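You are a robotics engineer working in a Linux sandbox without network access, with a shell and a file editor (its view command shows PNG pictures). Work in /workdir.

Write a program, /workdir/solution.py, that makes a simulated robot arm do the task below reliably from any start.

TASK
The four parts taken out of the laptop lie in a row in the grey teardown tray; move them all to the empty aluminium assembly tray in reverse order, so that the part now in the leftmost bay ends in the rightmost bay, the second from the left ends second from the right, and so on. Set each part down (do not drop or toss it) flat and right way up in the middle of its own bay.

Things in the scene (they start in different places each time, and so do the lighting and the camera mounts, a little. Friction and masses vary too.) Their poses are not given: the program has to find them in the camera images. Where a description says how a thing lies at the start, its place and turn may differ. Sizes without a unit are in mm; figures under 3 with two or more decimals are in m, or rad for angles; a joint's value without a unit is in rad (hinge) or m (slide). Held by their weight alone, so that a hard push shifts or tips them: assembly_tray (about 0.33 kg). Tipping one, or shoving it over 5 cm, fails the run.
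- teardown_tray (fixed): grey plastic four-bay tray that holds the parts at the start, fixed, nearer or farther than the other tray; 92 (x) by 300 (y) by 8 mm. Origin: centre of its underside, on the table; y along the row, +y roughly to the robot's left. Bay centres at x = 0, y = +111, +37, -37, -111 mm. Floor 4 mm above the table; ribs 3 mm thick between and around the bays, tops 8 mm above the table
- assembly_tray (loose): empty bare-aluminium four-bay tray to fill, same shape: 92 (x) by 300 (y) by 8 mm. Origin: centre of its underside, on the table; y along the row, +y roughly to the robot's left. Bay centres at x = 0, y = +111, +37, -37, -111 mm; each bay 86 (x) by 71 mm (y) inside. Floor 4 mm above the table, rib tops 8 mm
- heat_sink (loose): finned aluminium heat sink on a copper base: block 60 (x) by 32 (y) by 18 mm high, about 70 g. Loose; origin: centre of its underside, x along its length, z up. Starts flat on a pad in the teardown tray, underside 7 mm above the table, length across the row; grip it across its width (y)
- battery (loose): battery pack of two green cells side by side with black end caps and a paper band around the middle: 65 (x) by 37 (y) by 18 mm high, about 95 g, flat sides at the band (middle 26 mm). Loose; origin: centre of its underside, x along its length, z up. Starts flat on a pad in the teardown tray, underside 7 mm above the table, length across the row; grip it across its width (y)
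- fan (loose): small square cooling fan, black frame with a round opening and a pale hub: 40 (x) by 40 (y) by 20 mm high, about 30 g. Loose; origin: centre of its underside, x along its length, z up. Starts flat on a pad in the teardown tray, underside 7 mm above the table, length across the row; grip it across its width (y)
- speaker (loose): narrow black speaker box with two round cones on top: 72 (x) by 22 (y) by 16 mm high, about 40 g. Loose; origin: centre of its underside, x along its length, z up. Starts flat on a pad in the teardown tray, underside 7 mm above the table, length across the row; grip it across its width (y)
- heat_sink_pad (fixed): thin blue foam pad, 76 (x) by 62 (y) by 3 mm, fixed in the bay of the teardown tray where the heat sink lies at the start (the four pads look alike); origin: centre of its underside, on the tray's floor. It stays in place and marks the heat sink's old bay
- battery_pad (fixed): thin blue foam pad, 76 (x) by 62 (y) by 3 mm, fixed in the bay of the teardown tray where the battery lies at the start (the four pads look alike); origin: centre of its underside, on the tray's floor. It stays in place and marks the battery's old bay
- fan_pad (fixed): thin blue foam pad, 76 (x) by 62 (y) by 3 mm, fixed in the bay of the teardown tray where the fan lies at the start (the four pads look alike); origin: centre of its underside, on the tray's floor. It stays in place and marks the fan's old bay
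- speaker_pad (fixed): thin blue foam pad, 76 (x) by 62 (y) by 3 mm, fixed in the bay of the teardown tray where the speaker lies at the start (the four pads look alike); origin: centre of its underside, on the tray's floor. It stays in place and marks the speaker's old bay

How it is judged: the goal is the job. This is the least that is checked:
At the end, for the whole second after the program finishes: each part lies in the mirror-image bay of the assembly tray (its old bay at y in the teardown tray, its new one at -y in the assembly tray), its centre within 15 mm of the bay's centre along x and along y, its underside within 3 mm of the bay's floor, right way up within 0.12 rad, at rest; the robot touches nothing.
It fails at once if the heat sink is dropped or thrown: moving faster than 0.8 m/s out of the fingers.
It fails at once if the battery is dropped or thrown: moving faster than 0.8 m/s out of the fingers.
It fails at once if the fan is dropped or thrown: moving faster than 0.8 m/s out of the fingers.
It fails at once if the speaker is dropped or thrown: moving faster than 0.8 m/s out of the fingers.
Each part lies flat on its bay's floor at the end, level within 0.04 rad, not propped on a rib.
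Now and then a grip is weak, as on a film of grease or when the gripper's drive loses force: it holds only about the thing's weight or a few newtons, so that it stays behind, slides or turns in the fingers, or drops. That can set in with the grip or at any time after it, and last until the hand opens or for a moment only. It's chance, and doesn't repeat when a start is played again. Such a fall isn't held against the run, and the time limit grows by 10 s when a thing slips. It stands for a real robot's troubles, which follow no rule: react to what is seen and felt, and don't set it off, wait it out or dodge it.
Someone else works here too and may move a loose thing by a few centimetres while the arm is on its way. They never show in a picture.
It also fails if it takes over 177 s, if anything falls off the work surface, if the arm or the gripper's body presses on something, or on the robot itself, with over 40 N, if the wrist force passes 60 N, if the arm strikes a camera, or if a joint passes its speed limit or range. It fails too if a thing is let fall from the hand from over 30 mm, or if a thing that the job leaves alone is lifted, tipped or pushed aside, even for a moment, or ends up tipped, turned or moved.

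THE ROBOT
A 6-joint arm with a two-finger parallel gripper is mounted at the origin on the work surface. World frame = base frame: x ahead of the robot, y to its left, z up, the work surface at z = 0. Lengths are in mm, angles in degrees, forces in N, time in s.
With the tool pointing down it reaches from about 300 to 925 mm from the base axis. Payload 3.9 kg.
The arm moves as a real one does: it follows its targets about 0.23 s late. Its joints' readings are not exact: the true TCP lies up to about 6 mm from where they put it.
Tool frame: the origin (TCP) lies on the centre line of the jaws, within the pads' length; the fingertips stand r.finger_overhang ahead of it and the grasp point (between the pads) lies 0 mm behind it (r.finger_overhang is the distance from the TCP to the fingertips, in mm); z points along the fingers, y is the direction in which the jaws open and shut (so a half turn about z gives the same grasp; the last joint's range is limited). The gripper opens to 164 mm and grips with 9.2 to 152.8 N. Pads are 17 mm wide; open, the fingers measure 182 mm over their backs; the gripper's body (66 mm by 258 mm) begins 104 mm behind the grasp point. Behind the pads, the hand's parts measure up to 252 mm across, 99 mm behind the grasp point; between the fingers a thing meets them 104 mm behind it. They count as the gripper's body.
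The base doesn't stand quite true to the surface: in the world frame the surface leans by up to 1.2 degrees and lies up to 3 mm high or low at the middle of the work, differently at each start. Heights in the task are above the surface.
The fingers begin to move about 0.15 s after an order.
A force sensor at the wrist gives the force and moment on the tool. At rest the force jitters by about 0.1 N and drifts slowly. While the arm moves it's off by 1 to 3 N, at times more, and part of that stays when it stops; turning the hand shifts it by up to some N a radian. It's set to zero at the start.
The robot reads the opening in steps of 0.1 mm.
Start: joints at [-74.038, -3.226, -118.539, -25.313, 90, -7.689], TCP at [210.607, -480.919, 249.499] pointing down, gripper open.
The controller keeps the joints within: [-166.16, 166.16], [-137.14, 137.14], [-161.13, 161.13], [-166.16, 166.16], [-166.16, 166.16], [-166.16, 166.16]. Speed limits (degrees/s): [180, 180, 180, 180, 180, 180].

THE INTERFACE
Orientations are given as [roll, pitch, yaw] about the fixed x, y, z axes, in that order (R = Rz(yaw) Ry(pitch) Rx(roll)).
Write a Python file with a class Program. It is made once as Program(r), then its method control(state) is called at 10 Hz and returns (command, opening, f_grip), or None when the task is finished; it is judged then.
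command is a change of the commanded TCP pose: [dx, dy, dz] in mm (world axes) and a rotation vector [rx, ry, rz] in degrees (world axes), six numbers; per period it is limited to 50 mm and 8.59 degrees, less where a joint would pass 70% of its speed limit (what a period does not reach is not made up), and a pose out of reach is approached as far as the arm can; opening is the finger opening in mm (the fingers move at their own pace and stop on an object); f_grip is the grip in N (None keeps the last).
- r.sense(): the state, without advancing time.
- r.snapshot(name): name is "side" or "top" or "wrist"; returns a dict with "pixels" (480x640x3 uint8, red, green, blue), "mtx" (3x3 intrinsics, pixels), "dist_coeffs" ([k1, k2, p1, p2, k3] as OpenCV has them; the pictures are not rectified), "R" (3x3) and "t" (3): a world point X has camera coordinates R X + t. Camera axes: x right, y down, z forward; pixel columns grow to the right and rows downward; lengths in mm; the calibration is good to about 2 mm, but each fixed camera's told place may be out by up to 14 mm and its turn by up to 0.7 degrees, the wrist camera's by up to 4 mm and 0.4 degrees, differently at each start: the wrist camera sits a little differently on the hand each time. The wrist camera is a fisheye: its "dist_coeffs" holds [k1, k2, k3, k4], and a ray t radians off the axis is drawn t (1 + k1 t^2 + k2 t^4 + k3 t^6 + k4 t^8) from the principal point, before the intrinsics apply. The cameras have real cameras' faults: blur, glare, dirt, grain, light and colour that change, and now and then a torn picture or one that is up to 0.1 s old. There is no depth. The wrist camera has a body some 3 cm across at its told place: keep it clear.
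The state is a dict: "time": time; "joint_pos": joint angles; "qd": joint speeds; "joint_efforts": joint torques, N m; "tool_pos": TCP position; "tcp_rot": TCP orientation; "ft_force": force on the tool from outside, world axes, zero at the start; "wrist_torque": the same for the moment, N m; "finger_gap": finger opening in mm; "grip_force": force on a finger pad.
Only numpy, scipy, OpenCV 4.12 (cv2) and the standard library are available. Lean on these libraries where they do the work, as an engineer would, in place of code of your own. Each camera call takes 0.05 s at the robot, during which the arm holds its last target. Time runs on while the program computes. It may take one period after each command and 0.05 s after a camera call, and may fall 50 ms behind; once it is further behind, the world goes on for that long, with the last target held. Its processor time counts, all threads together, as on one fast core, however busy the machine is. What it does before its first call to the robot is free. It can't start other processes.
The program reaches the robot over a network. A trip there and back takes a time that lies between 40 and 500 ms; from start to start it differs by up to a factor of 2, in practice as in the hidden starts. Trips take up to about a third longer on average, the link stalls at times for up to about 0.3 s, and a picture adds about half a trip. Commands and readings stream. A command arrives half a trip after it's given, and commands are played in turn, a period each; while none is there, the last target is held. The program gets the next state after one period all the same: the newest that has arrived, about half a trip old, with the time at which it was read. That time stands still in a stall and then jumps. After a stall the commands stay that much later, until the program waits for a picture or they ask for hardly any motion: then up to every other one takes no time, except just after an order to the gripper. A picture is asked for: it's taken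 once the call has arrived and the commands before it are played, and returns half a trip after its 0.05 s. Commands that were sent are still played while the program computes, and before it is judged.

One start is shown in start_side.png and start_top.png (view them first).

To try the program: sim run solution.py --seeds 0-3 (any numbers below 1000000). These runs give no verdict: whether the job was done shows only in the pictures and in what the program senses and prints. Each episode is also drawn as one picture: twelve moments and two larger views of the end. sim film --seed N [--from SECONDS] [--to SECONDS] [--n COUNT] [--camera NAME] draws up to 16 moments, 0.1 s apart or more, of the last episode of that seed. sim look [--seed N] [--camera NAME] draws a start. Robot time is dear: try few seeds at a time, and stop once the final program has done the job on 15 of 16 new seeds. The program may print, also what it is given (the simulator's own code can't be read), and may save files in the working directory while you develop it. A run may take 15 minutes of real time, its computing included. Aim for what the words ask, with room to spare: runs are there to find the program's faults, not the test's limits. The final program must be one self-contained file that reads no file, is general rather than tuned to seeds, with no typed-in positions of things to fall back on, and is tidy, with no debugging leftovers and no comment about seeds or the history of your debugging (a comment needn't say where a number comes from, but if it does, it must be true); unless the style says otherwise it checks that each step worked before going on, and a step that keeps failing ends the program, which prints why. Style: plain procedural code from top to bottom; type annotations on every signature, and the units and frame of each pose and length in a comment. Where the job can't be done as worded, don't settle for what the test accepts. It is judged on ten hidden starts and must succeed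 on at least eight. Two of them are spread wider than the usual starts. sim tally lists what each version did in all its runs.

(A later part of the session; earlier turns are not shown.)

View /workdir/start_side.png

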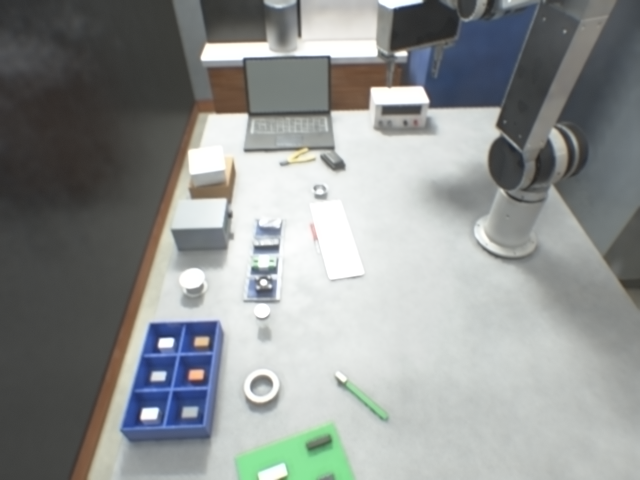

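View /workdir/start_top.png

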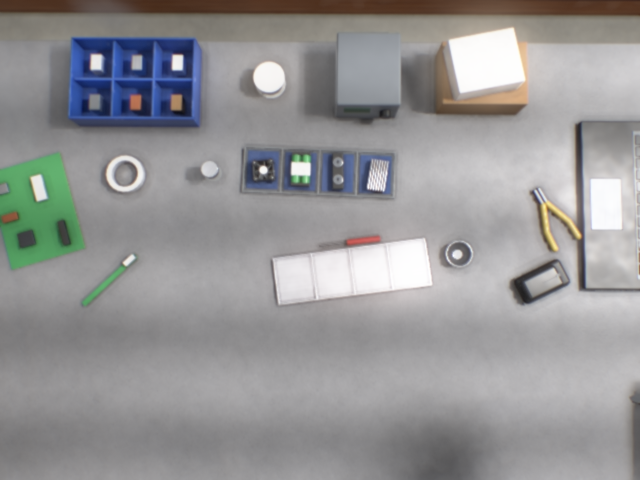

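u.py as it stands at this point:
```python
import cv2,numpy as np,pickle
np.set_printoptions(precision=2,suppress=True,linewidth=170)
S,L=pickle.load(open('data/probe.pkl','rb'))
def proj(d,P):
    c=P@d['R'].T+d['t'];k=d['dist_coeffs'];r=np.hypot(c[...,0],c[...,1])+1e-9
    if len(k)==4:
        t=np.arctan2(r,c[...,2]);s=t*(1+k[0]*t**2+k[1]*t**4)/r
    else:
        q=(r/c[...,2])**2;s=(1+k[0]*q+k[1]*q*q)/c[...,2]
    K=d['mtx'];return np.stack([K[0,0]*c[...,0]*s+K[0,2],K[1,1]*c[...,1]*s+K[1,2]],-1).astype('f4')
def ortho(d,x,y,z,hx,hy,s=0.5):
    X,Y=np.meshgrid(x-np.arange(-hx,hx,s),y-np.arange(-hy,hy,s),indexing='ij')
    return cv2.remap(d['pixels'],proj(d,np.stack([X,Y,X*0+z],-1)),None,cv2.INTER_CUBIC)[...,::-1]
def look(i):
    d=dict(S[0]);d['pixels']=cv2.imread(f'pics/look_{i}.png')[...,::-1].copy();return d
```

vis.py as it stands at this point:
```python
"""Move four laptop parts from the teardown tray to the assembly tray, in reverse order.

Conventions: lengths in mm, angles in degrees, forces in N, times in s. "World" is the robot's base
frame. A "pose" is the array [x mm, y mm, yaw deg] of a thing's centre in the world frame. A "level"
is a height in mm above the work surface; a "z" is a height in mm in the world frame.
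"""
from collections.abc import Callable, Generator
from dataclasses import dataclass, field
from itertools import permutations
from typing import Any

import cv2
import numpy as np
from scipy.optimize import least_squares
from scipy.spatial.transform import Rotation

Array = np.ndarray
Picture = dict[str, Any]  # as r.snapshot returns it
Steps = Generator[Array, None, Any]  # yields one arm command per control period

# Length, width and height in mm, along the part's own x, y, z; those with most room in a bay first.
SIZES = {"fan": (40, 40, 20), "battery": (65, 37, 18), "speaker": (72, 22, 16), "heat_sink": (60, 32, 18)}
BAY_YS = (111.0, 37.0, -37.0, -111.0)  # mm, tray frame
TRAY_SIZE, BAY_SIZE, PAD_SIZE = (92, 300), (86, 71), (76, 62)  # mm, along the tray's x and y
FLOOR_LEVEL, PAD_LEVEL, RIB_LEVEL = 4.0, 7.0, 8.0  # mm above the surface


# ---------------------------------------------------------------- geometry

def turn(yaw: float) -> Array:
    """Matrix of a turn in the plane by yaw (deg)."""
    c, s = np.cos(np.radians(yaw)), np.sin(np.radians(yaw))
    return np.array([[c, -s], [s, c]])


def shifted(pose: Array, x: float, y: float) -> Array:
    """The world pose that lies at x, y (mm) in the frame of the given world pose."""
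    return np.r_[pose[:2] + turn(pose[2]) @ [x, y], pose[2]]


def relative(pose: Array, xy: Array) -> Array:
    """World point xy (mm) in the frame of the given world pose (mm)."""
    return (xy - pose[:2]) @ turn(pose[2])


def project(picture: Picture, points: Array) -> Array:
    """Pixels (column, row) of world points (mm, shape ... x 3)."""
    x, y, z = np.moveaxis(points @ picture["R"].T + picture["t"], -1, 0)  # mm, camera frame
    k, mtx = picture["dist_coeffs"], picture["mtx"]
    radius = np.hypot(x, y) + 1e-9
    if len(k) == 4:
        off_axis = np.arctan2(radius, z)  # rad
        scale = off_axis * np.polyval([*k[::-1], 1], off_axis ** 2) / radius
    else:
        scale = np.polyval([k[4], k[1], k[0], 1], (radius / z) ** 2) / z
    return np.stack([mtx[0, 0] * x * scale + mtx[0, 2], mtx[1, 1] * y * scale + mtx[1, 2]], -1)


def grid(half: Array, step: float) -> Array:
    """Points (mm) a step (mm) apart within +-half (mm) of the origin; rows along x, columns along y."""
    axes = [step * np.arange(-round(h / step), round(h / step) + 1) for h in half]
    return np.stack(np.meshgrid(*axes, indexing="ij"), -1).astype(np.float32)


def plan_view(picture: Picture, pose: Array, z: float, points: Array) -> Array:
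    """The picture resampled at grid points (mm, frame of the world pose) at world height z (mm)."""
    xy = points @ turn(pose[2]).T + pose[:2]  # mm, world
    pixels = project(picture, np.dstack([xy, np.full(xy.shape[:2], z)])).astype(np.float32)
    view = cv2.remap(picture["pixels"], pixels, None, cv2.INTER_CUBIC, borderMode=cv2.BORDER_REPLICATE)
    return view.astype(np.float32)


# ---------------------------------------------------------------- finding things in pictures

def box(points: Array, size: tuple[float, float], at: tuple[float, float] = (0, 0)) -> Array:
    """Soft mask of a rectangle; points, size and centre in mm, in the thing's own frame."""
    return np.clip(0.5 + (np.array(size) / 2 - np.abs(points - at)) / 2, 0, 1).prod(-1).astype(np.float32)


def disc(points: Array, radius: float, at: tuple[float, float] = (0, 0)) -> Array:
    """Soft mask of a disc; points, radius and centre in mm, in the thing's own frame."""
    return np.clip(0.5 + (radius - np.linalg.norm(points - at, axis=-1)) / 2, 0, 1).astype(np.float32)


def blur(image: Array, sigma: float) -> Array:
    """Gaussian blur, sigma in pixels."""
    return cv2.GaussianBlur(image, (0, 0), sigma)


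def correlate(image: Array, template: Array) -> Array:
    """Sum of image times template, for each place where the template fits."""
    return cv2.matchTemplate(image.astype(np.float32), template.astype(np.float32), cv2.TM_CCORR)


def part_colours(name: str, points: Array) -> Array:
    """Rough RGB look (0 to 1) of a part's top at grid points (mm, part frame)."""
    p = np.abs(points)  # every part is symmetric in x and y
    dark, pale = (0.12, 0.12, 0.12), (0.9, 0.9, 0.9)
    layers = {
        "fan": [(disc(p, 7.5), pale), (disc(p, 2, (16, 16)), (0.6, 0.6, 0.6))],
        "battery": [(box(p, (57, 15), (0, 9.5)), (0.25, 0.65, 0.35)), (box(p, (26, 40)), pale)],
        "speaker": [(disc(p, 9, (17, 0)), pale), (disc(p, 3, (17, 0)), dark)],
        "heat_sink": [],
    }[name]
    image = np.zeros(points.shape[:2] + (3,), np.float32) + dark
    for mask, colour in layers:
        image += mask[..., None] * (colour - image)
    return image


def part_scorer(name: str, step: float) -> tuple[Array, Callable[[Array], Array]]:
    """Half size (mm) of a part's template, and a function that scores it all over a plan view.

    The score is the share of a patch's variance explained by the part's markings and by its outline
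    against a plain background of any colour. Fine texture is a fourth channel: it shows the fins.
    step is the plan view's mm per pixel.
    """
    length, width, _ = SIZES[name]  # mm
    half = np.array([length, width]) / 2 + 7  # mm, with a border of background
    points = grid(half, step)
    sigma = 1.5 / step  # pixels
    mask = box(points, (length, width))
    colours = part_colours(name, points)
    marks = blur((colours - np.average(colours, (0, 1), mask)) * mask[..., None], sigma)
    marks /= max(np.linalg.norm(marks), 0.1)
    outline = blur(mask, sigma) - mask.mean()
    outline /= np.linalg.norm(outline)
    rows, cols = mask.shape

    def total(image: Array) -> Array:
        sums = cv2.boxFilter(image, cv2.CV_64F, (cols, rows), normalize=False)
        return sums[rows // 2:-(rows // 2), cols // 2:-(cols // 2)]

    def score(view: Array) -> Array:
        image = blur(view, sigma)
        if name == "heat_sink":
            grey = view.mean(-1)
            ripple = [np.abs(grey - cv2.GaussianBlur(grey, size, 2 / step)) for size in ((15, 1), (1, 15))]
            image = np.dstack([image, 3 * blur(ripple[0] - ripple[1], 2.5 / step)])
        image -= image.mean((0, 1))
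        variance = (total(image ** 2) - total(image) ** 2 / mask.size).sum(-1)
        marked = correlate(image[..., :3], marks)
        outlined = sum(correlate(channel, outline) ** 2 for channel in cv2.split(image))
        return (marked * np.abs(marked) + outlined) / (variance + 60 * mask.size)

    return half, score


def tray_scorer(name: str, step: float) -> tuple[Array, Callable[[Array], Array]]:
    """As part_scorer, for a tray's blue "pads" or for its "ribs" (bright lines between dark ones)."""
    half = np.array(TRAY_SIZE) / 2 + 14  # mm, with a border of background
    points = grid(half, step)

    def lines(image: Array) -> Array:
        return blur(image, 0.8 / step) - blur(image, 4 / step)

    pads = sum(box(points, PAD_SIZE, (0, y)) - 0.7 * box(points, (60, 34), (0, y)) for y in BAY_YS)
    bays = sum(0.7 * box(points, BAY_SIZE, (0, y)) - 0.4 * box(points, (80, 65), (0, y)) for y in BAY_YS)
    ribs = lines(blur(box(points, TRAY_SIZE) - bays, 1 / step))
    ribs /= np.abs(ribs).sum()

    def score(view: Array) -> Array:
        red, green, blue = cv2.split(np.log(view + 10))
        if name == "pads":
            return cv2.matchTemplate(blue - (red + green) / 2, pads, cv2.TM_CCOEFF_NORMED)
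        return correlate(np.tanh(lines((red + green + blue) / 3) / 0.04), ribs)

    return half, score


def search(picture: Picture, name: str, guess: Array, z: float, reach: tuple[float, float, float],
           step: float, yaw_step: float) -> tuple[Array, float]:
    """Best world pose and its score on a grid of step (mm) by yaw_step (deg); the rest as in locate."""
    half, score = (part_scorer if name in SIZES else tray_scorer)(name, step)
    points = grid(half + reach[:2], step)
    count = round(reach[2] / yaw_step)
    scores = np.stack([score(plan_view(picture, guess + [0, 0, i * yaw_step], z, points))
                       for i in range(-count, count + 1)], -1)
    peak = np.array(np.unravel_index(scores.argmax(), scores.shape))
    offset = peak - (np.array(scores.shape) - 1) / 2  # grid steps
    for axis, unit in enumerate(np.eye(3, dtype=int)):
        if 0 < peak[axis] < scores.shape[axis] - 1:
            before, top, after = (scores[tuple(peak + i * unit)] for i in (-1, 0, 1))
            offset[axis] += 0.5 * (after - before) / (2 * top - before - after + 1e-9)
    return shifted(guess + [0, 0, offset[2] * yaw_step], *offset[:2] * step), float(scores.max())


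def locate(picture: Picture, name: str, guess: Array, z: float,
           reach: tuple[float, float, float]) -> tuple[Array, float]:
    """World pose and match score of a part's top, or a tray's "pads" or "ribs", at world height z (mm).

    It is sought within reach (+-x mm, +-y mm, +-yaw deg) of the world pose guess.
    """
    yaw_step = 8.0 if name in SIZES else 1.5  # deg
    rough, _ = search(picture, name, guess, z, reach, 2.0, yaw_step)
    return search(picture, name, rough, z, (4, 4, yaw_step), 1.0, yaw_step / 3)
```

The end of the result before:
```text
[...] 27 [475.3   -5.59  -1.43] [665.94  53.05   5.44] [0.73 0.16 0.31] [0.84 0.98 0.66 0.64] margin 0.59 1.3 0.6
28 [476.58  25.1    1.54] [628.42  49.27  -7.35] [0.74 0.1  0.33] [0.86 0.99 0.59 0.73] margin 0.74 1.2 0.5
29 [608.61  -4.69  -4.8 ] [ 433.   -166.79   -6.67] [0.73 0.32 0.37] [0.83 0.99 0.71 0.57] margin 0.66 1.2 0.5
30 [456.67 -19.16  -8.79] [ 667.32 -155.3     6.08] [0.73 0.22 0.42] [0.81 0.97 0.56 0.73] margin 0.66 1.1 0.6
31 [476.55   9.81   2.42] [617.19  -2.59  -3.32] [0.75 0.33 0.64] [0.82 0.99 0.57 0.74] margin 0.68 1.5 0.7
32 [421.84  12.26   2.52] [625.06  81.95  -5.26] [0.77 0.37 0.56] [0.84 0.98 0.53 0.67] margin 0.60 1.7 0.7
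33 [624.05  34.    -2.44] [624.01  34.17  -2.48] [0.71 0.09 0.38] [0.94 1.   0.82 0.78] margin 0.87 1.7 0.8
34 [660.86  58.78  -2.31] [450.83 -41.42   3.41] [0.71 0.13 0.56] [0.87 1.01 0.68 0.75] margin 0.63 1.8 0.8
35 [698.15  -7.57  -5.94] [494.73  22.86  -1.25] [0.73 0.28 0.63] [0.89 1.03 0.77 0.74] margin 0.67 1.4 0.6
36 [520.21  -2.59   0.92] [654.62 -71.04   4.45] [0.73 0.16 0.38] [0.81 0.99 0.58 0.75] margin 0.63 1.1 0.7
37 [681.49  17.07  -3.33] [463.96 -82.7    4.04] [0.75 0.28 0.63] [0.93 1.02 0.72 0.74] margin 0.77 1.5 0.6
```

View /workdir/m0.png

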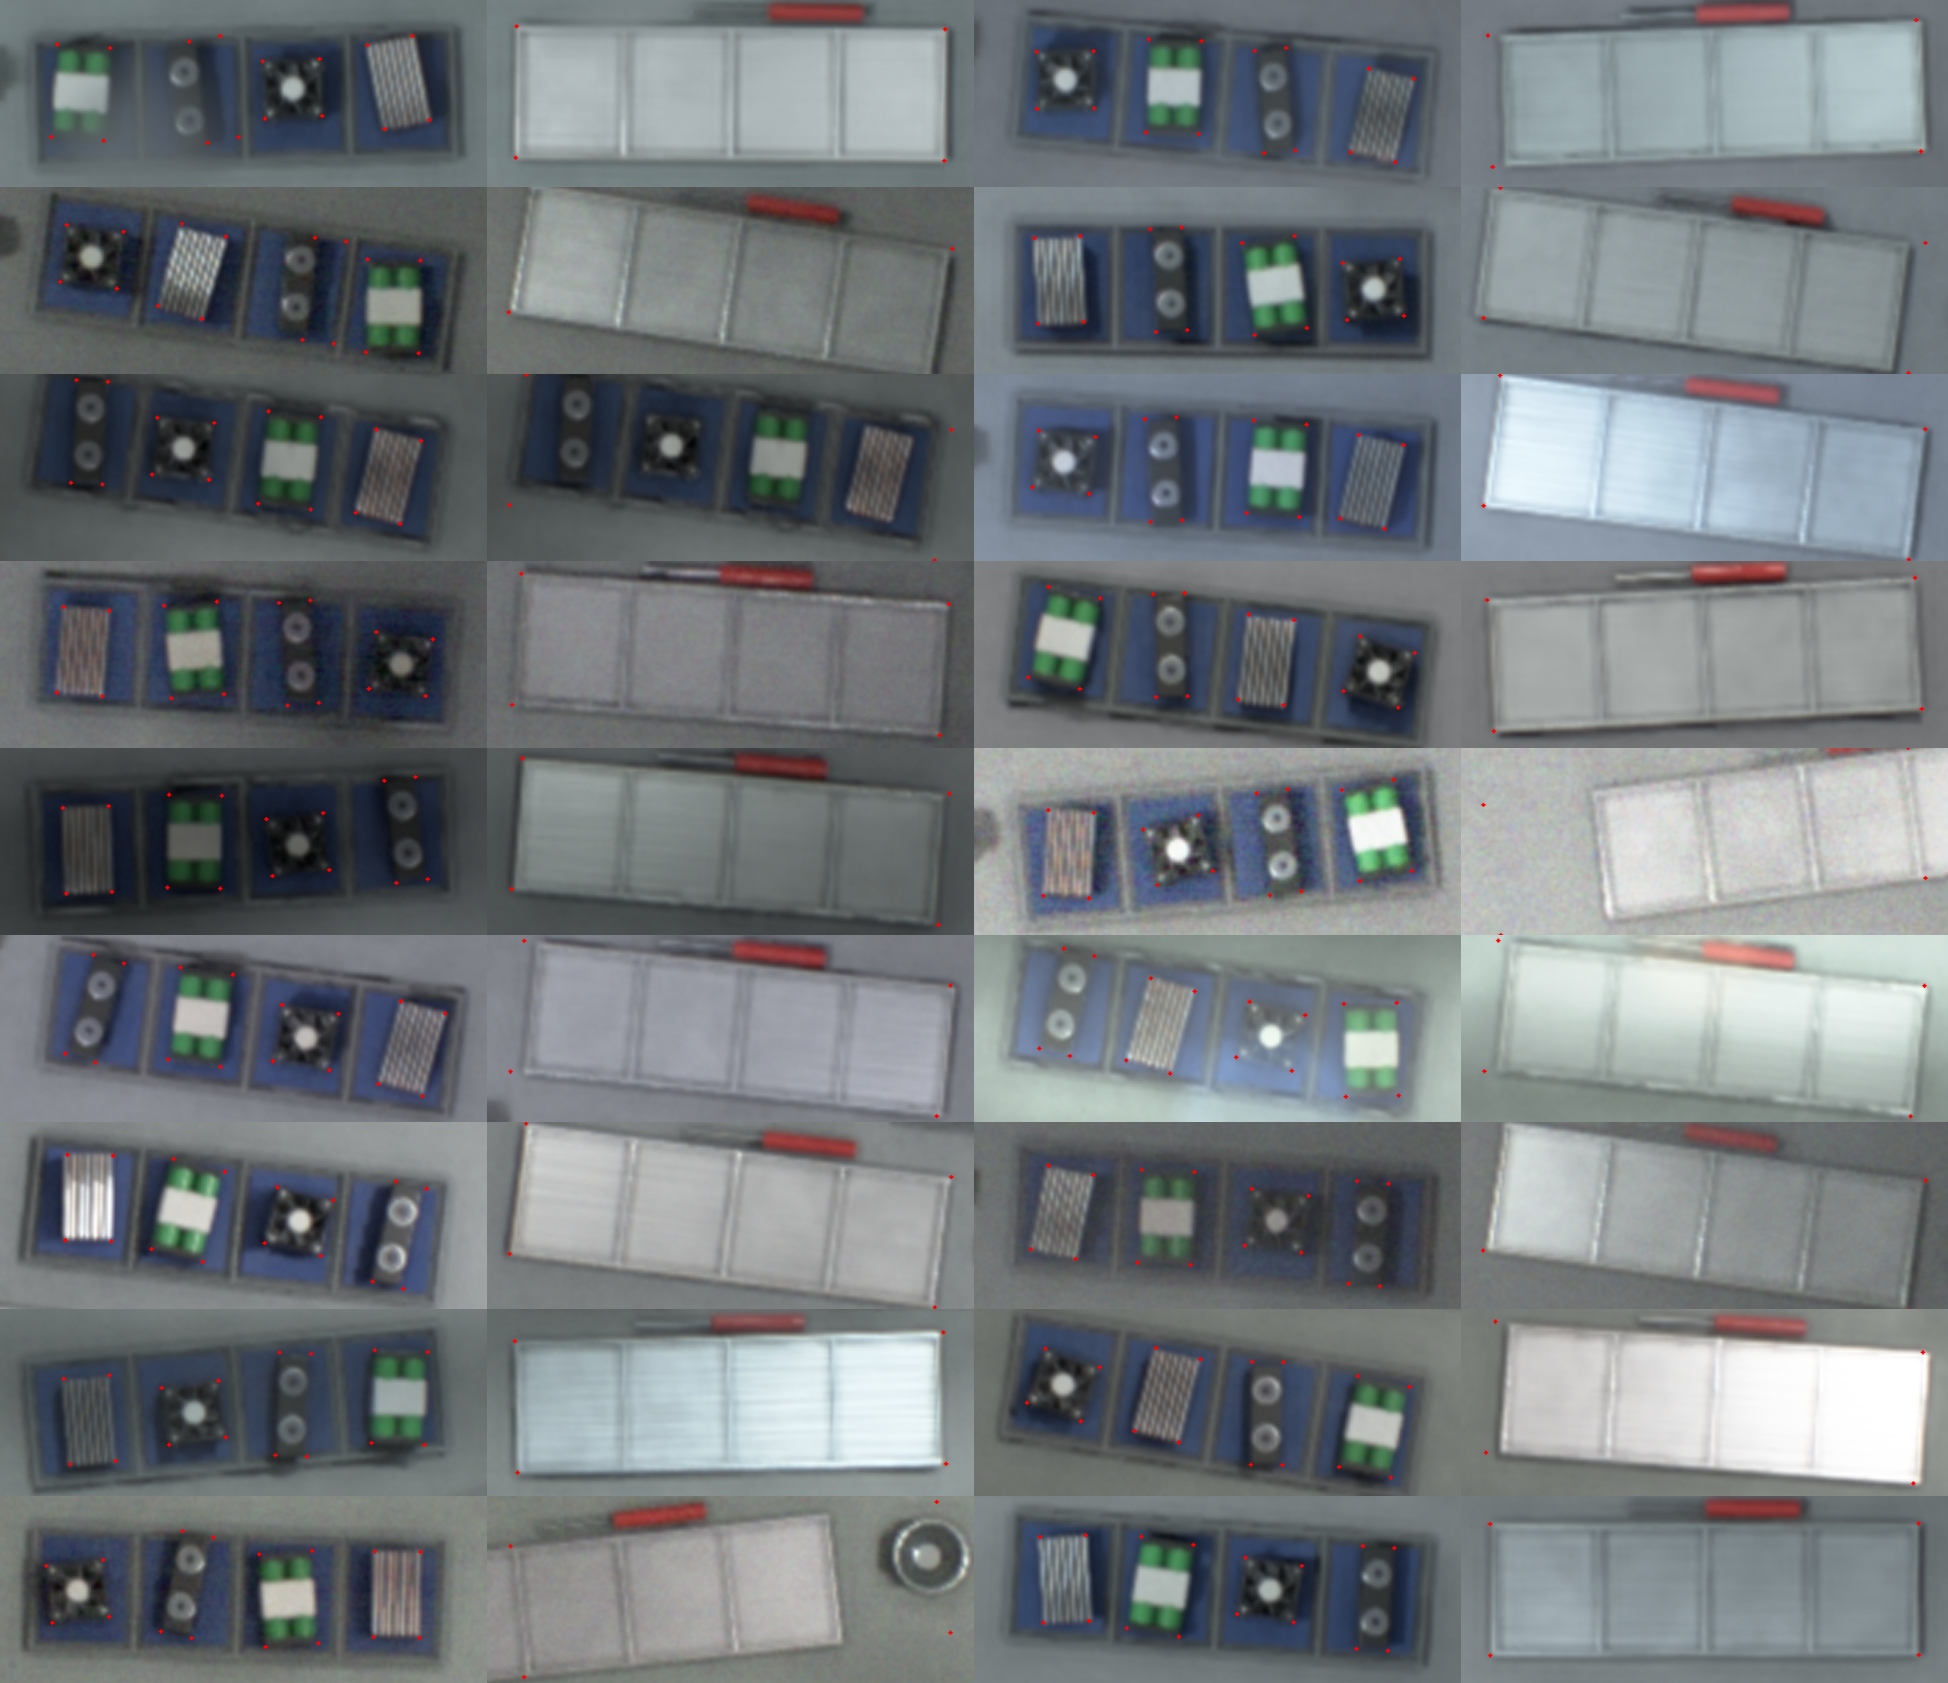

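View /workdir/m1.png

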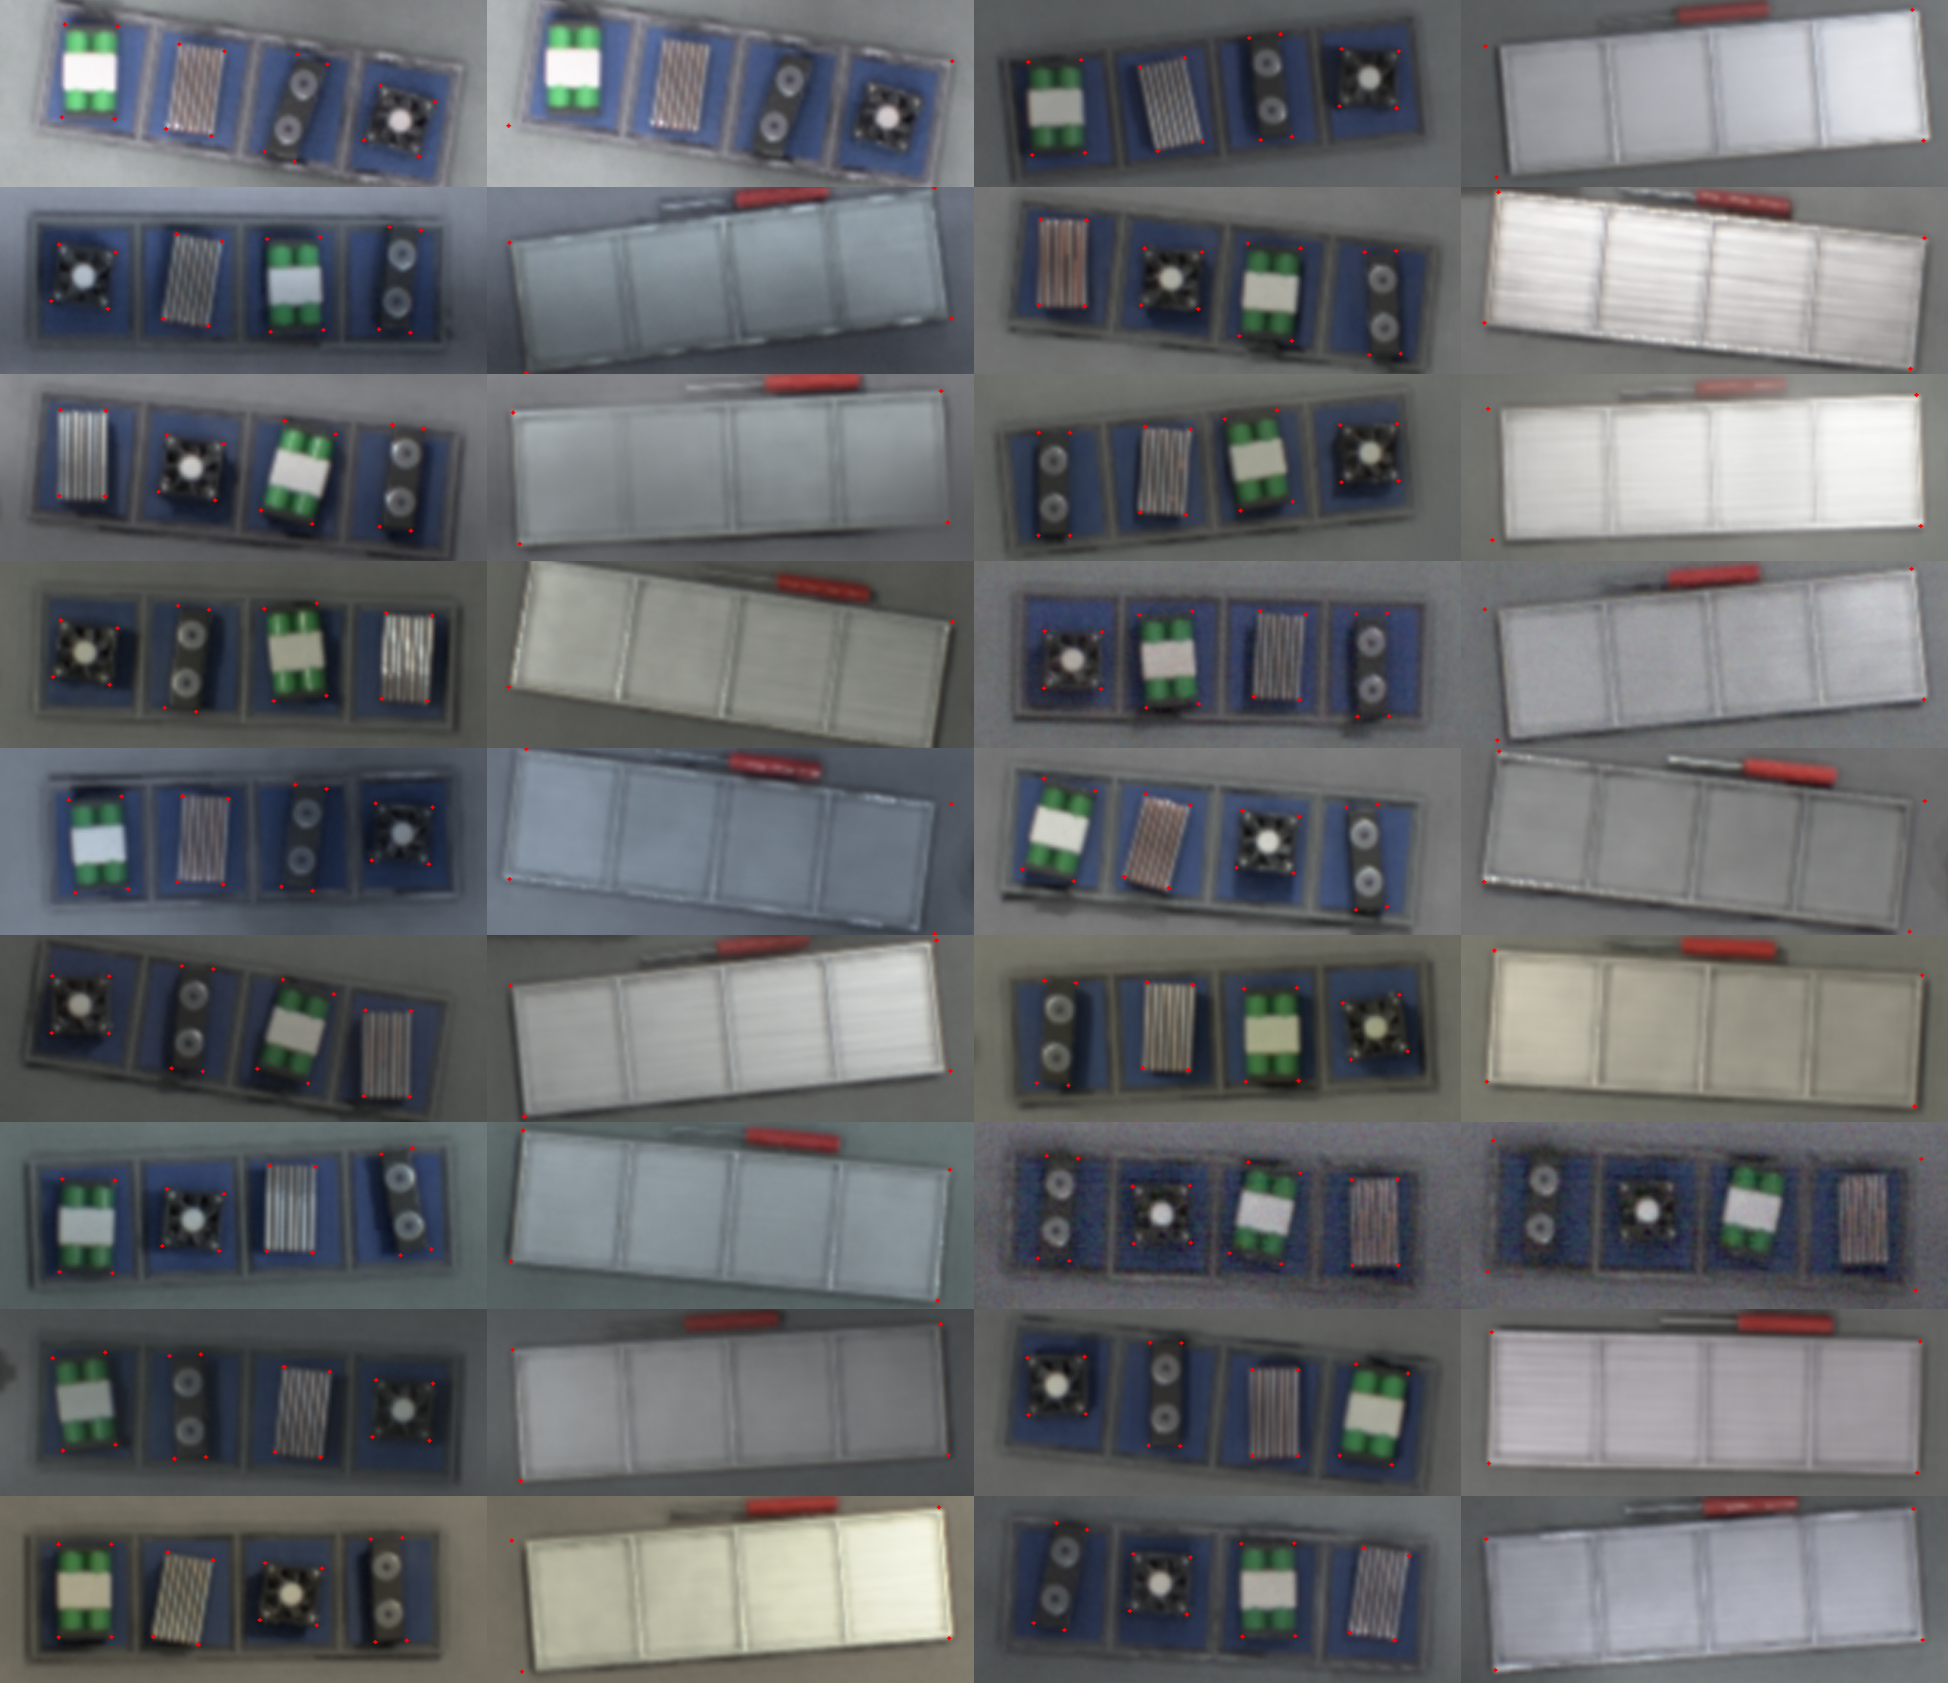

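```bash
cd /workdir; python3 - <<'E'
s=open('vis.py').read()
a=s.index('def part_scorer');b=s.index('def search')
s=s[:a]+'''def spread(image: Array, shape: tuple[int, ...]) -> Array:
    """Sum of squared deviations from the mean colour in a window (odd rows, columns), wherever it fits."""
    rows, cols = shape[:2]
    sums, squares = (cv2.boxFilter(i, cv2.CV_64F, (cols, rows), normalize=False) for i in (image, image ** 2))
    return (squares - sums ** 2 / (rows * cols))[rows // 2:-(rows // 2), cols // 2:-(cols // 2)].sum(-1)


def part_scorer(name: str, step: float) -> tuple[Array, Callable[[Array], Array]]:
    """Half size (mm) of a part's template, and a function that scores it (0 to 1) all over a plan view.

    The score is the share of a patch's variance explained by the part on a plain background of any
    colour, times the match of its markings. The heat sink has none: its fins' ripple serves as a
    fourth colour instead. step is the plan view's mm per pixel.
    """
    size = np.array(SIZES[name][:2])  # mm
    half = size / 2 + 7  # mm, with a border of background
    points = grid(half, step)
    sigma, rim = 1.5 / step, round(10 / step)  # pixels
    inside = np.s_[rim:-rim, rim:-rim]
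    mask = box(points, size)
    colours = part_colours(name, points)
    marks = blur((colours - np.average(colours, (0, 1), mask)) * mask[..., None], sigma)
    inner_marks = marks[inside] - marks[inside].mean((0, 1))
    outline = blur(mask, sigma) - mask.mean()
    grain = 40.0  # variance per pixel that is put down to noise

    def score(view: Array) -> Array:
        image = blur(view - view.mean((0, 1)), sigma)
        if name == "heat_sink":
            grey = view.mean(-1)
            across, along = (np.abs(grey - cv2.GaussianBlur(grey, k, 2 / step)) for k in ((15, 1), (1, 15)))
            image = np.dstack([image, 3 * blur(across - along, 2.5 / step)])
        explained = sum(correlate(channel, outline) ** 2 for channel in cv2.split(image))
        variance = spread(image, mask.shape) + grain * mask.size
        if name == "heat_sink":
            return explained / variance
        inner_variance = spread(image[inside], inner_marks.shape) + grain * mask[inside].size
        match = correlate(image[inside], inner_marks) / np.sqrt(inner_variance)
        return match * np.sqrt((explained + correlate(image, marks) ** 2) / variance)

    return half, score


def tray_scorer(name: str, step: float) -> tuple[Array, Callable[[Array], Array]]:
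    """As part_scorer, for a tray.

    The teardown tray is known by its blue pads, the assembly tray by an outline that is brighter
    inside than outside. Black pixels count as hidden.
    """
    half = np.array(TRAY_SIZE) / 2 + 14  # mm, with a border of background
    points = grid(half, step)
    pads = sum(box(points, PAD_SIZE, (0, y)) - 0.7 * box(points, (60, 34), (0, y)) for y in BAY_YS)
    edges = np.dstack(np.gradient(blur(box(points, TRAY_SIZE), 1.2 / step))) * [1, 2]

    def score(view: Array) -> Array:
        red, green, blue = cv2.split(view + 10)
        if name == "teardown_tray":
            return cv2.matchTemplate(np.log(blue * blue / (red * green)), pads, cv2.TM_CCOEFF_NORMED)
        grey = red + green + blue
        seen = cv2.erode((grey > 31).astype(np.uint8), None, iterations=round(8 / step))
        slope = np.dstack(np.gradient(blur(grey, 1 / step), step)) * (seen / blur(grey, 6 / step))[..., None]
        return correlate(slope / (np.abs(slope) + 0.05), edges) * np.linalg.norm(edges) / np.abs(edges).sum()

    return half, score


'''+s[b:]
s=s.replace('''    """Sum of image times template, for each place where the template fits."""
    return cv2.matchTemplate(image.astype(np.float32), template.astype(np.float32), cv2.TM_CCORR)''','''    """Dot product of the image with the template scaled to unit length, wherever the template fits."""
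    unit = template / np.linalg.norm(template)
    return cv2.matchTemplate(image.astype(np.float32), unit.astype(np.float32), cv2.TM_CCORR)''')
s=s.replace('''of a part's top, or a tray's "pads" or "ribs", at''','''of a part or tray whose top is at''')
open('vis.py','w').write(s)
t=open('t1.py').read()
a=t.index("    T,s1=");b=t.index("    B,s2")
t=t[:a]+"    s1=0;e=d\n"+t[b:]
t=t.replace("'pads'","'teardown_tray'").replace("'ribs'","'assembly_tray'")
open('t1.py','w').write(t)
E
python3 t1.py
python3 - <<'E'
import sys;sys.path.insert(0,'/workdir')
from u import *
q=np.radians([l[0]['joint_pos'] for l in L]);P=np.array([l[0]['tool_pos'] for l in L])
r=P[:,0]*np.cos(q[:,0])+P[:,1]*np.sin(q[:,0]);z=P[:,2];a=q[:,1];b=q[:,1]-q[:,2];o=a*0
A=np.r_[np.c_[np.sin(a),np.sin(b),o+1,o],np.c_[np.cos(a),np.cos(b),o,o+1]]
x,res,*_=np.linalg.lstsq(A,np.r_[r,z]);print(x,res)
for R in (300,330,360,400):
  print(R,[round(-np.degrees(np.arccos(((np.sqrt(R*R-71**2)-x[2])**2+(Z-x[3])**2-x[0]**2-x[1]**2)/2/x[0]/x[1])),1) for Z in (15,60,120,200)])
E
```

View /workdir/m0.png

```text
1 [638.17   3.44   1.27] [452.65 -37.97  -0.45] [0.62 0.   0.53] [0.91 0.93 0.47 0.79] margin 0.65 1.4 0.6
2 [652.36 -33.86  -5.4 ] [478.03 -29.49   2.03] [0.73 0.   0.39] [0.9  0.98 0.75 0.51] margin 0.78 1.0 0.6
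3 [456.3   40.25  -8.32] [674.42 107.92  -8.99] [0.75 0.   0.47] [0.88 0.97 0.63 0.63] margin 0.62 1.0 0.6
4 [694.86 -20.47  -0.79] [491.7  -21.29  -7.5 ] [0.72 0.   0.34] [0.89 0.99 0.69 0.67] margin 0.86 1.1 0.7
5 [568.96 -79.49  -8.34] [691.09 -90.57  -6.89] [0.74 0.   0.42] [0.93 0.98 0.76 0.77] margin 0.83 1.1 0.6
6 [627.54  27.81  -3.76] [482.24 163.47  -7.24] [0.74 0.   0.52] [0.89 0.98 0.71 0.67] margin 0.88 1.1 0.6
7 [474.73  62.93  -3.12] [685.46 133.4   -4.08] [0.74 0.   0.45] [0.89 0.98 0.76 0.73] margin 0.98 1.3 0.6
8 [589.04  81.45  -6.6 ] [440.51  72.15   2.98] [0.75 0.   0.51] [0.88 0.99 0.69 0.61] margin 0.84 1.0 0.6
9 [475.55  36.72   2.43] [ 683.24 -113.42   -4.7 ] [0.77 0.   0.47] [0.89 0.98 0.65 0.84] margin 0.93 1.0 0.6
10 [649.97  40.02   4.89] [486.37 -53.96   7.52] [0.73 0.   0.32] [0.89 0.99 0.75 0.65] margin 0.87 1.1 0.7
11 [546.67 -21.02  -7.42] [686.18  -2.55  -5.98] [0.73 0.   0.35] [0.87 0.98 0.73 0.73] margin 0.88 1.2 0.8
12 [512.65 -22.72  -7.8 ] [654.96  96.05  -6.13] [0.69 0.   0.3 ] [0.78 0.97 0.63 0.65] margin 0.71 1.2 0.8
14 [ 560.18 -140.81   -6.71] [465.11 128.57  -7.18] [0.73 0.   0.52] [0.86 0.96 0.68 0.68] margin 0.63 1.4 0.6
15 [610.76 109.48  -3.93] [456.57 114.62  -8.12] [0.7  0.   0.43] [0.89 0.96 0.67 0.77] margin 0.87 1.1 0.6
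16 [ 519.38 -172.43    4.93] [ 706.7  -117.52    1.21] [0.73 0.   0.53] [0.91 0.97 0.69 0.54] margin 0.83 1.2 0.6
17 [517.2   16.88  -9.  ] [ 637.88 -136.77   -4.09] [0.78 0.   0.51] [0.9  0.97 0.75 0.73] margin 0.94 1.0 0.6
18 [612.55 -69.64  -1.72] [450.41  13.38   6.06] [0.75 0.   0.34] [0.89 0.97 0.65 0.74] margin 0.85 1.1 1.0
19 [508.04 -35.34  -3.94] [639.42  -4.69   0.01] [0.77 0.   0.44] [0.89 0.99 0.73 0.72] margin 0.86 1.3 0.7
20 [630.13  29.48  -8.83] [480.8   44.37  -0.72] [0.77 0.   0.38] [0.92 0.99 0.7  0.63] margin 0.92 1.4 0.6
21 [598.08  52.81   6.08] [ 418.   -118.36    4.86] [0.75 0.   0.47] [0.89 0.97 0.75 0.74] margin 0.88 1.1 0.6
22 [638.61 -61.31  -0.62] [452.47 114.26   7.33] [0.75 0.   0.45] [0.9  0.95 0.51 0.62] margin 0.64 1.1 0.6
23 [530.69 124.29  -6.35] [677.04 197.93  -6.15] [0.75 0.   0.58] [0.89 0.98 0.83 0.73] margin 0.93 1.2 0.9
24 [666.31 -49.44  -5.62] [442.74 -23.6    2.91] [0.73 0.   0.47] [0.86 0.96 0.53 0.63] margin 0.68 1.6 1.0
25 [508.51 -92.5    5.52] [671.46 -69.14   1.9 ] [0.69 0.   0.47] [0.85 0.94 0.7  0.71] margin 0.88 1.6 0.7
26 [605.12  51.19  -1.89] [433.91  22.85  -8.72] [0.72 0.   0.58] [0.88 0.94 0.72 0.7 ] margin 0.60 1.2 1.0
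27 [474.07  -9.27  -1.3 ] [666.93  42.95   5.46] [0.73 0.   0.42] [0.88 0.97 0.75 0.66] margin 0.86 1.2 0.6
28 [478.43  19.08   1.44] [629.86  60.65  -7.29] [0.74 0.   0.36] [0.9  0.97 0.7  0.75] margin 0.92 1.1 0.6
29 [608.3   -0.95  -4.78] [ 433.13 -166.23   -6.74] [0.73 0.   0.39] [0.88 0.97 0.78 0.58] margin 0.88 1.1 0.8
30 [456.23 -15.53  -8.94] [ 667.39 -154.99    6.1 ] [0.73 0.   0.53] [0.88 0.96 0.66 0.74] margin 0.83 1.6 0.8
31 [476.03   9.05   2.39] [617.05  -2.9   -3.37] [0.75 0.   0.56] [0.87 0.97 0.68 0.75] margin 0.89 1.0 0.6
32 [421.77  13.09   2.42] [624.91  81.82  -5.29] [0.77 0.   0.55] [0.89 0.96 0.65 0.67] margin 0.80 1.1 0.7
33 [624.03  36.42  -2.2 ] [450.94  13.61  -7.02] [0.71 0.   0.36] [0.95 0.97 0.84 0.79] margin 1.01 1.1 0.6
34 [659.    57.86  -2.37] [450.82 -41.44   3.37] [0.71 0.   0.54] [0.91 0.98 0.76 0.77] margin 0.94 1.0 0.6
35 [698.09  -8.23  -6.02] [494.64  22.73  -1.29] [0.73 0.   0.57] [0.91 1.   0.81 0.75] margin 0.92 1.0 0.6
36 [518.86   1.61   0.48] [655.4  -81.42   4.51] [0.73 0.   0.49] [0.88 0.97 0.71 0.76] margin 0.86 1.0 0.6
37 [681.13  17.4   -3.27] [463.85 -82.66   4.07] [0.75 0.   0.56] [0.94 0.99 0.78 0.75] margin 0.97 1.0 0.7
[423.17 355.38 223.11 -20.82] [17.95]
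300 [np.float64(-174.5), np.float64(-168.0), np.float64(-159.0), np.float64(-146.9)]
330 [np.float64(-168.0), np.float64(-163.9), np.float64(-156.4), np.float64(-145.1)]
360 [np.float64(-162.7), np.float64(-159.6), np.float64(-153.3), np.float64(-142.9)]
400 [np.float64(-156.1), np.float64(-153.7), np.float64(-148.5), np.float64(-139.2)]
```

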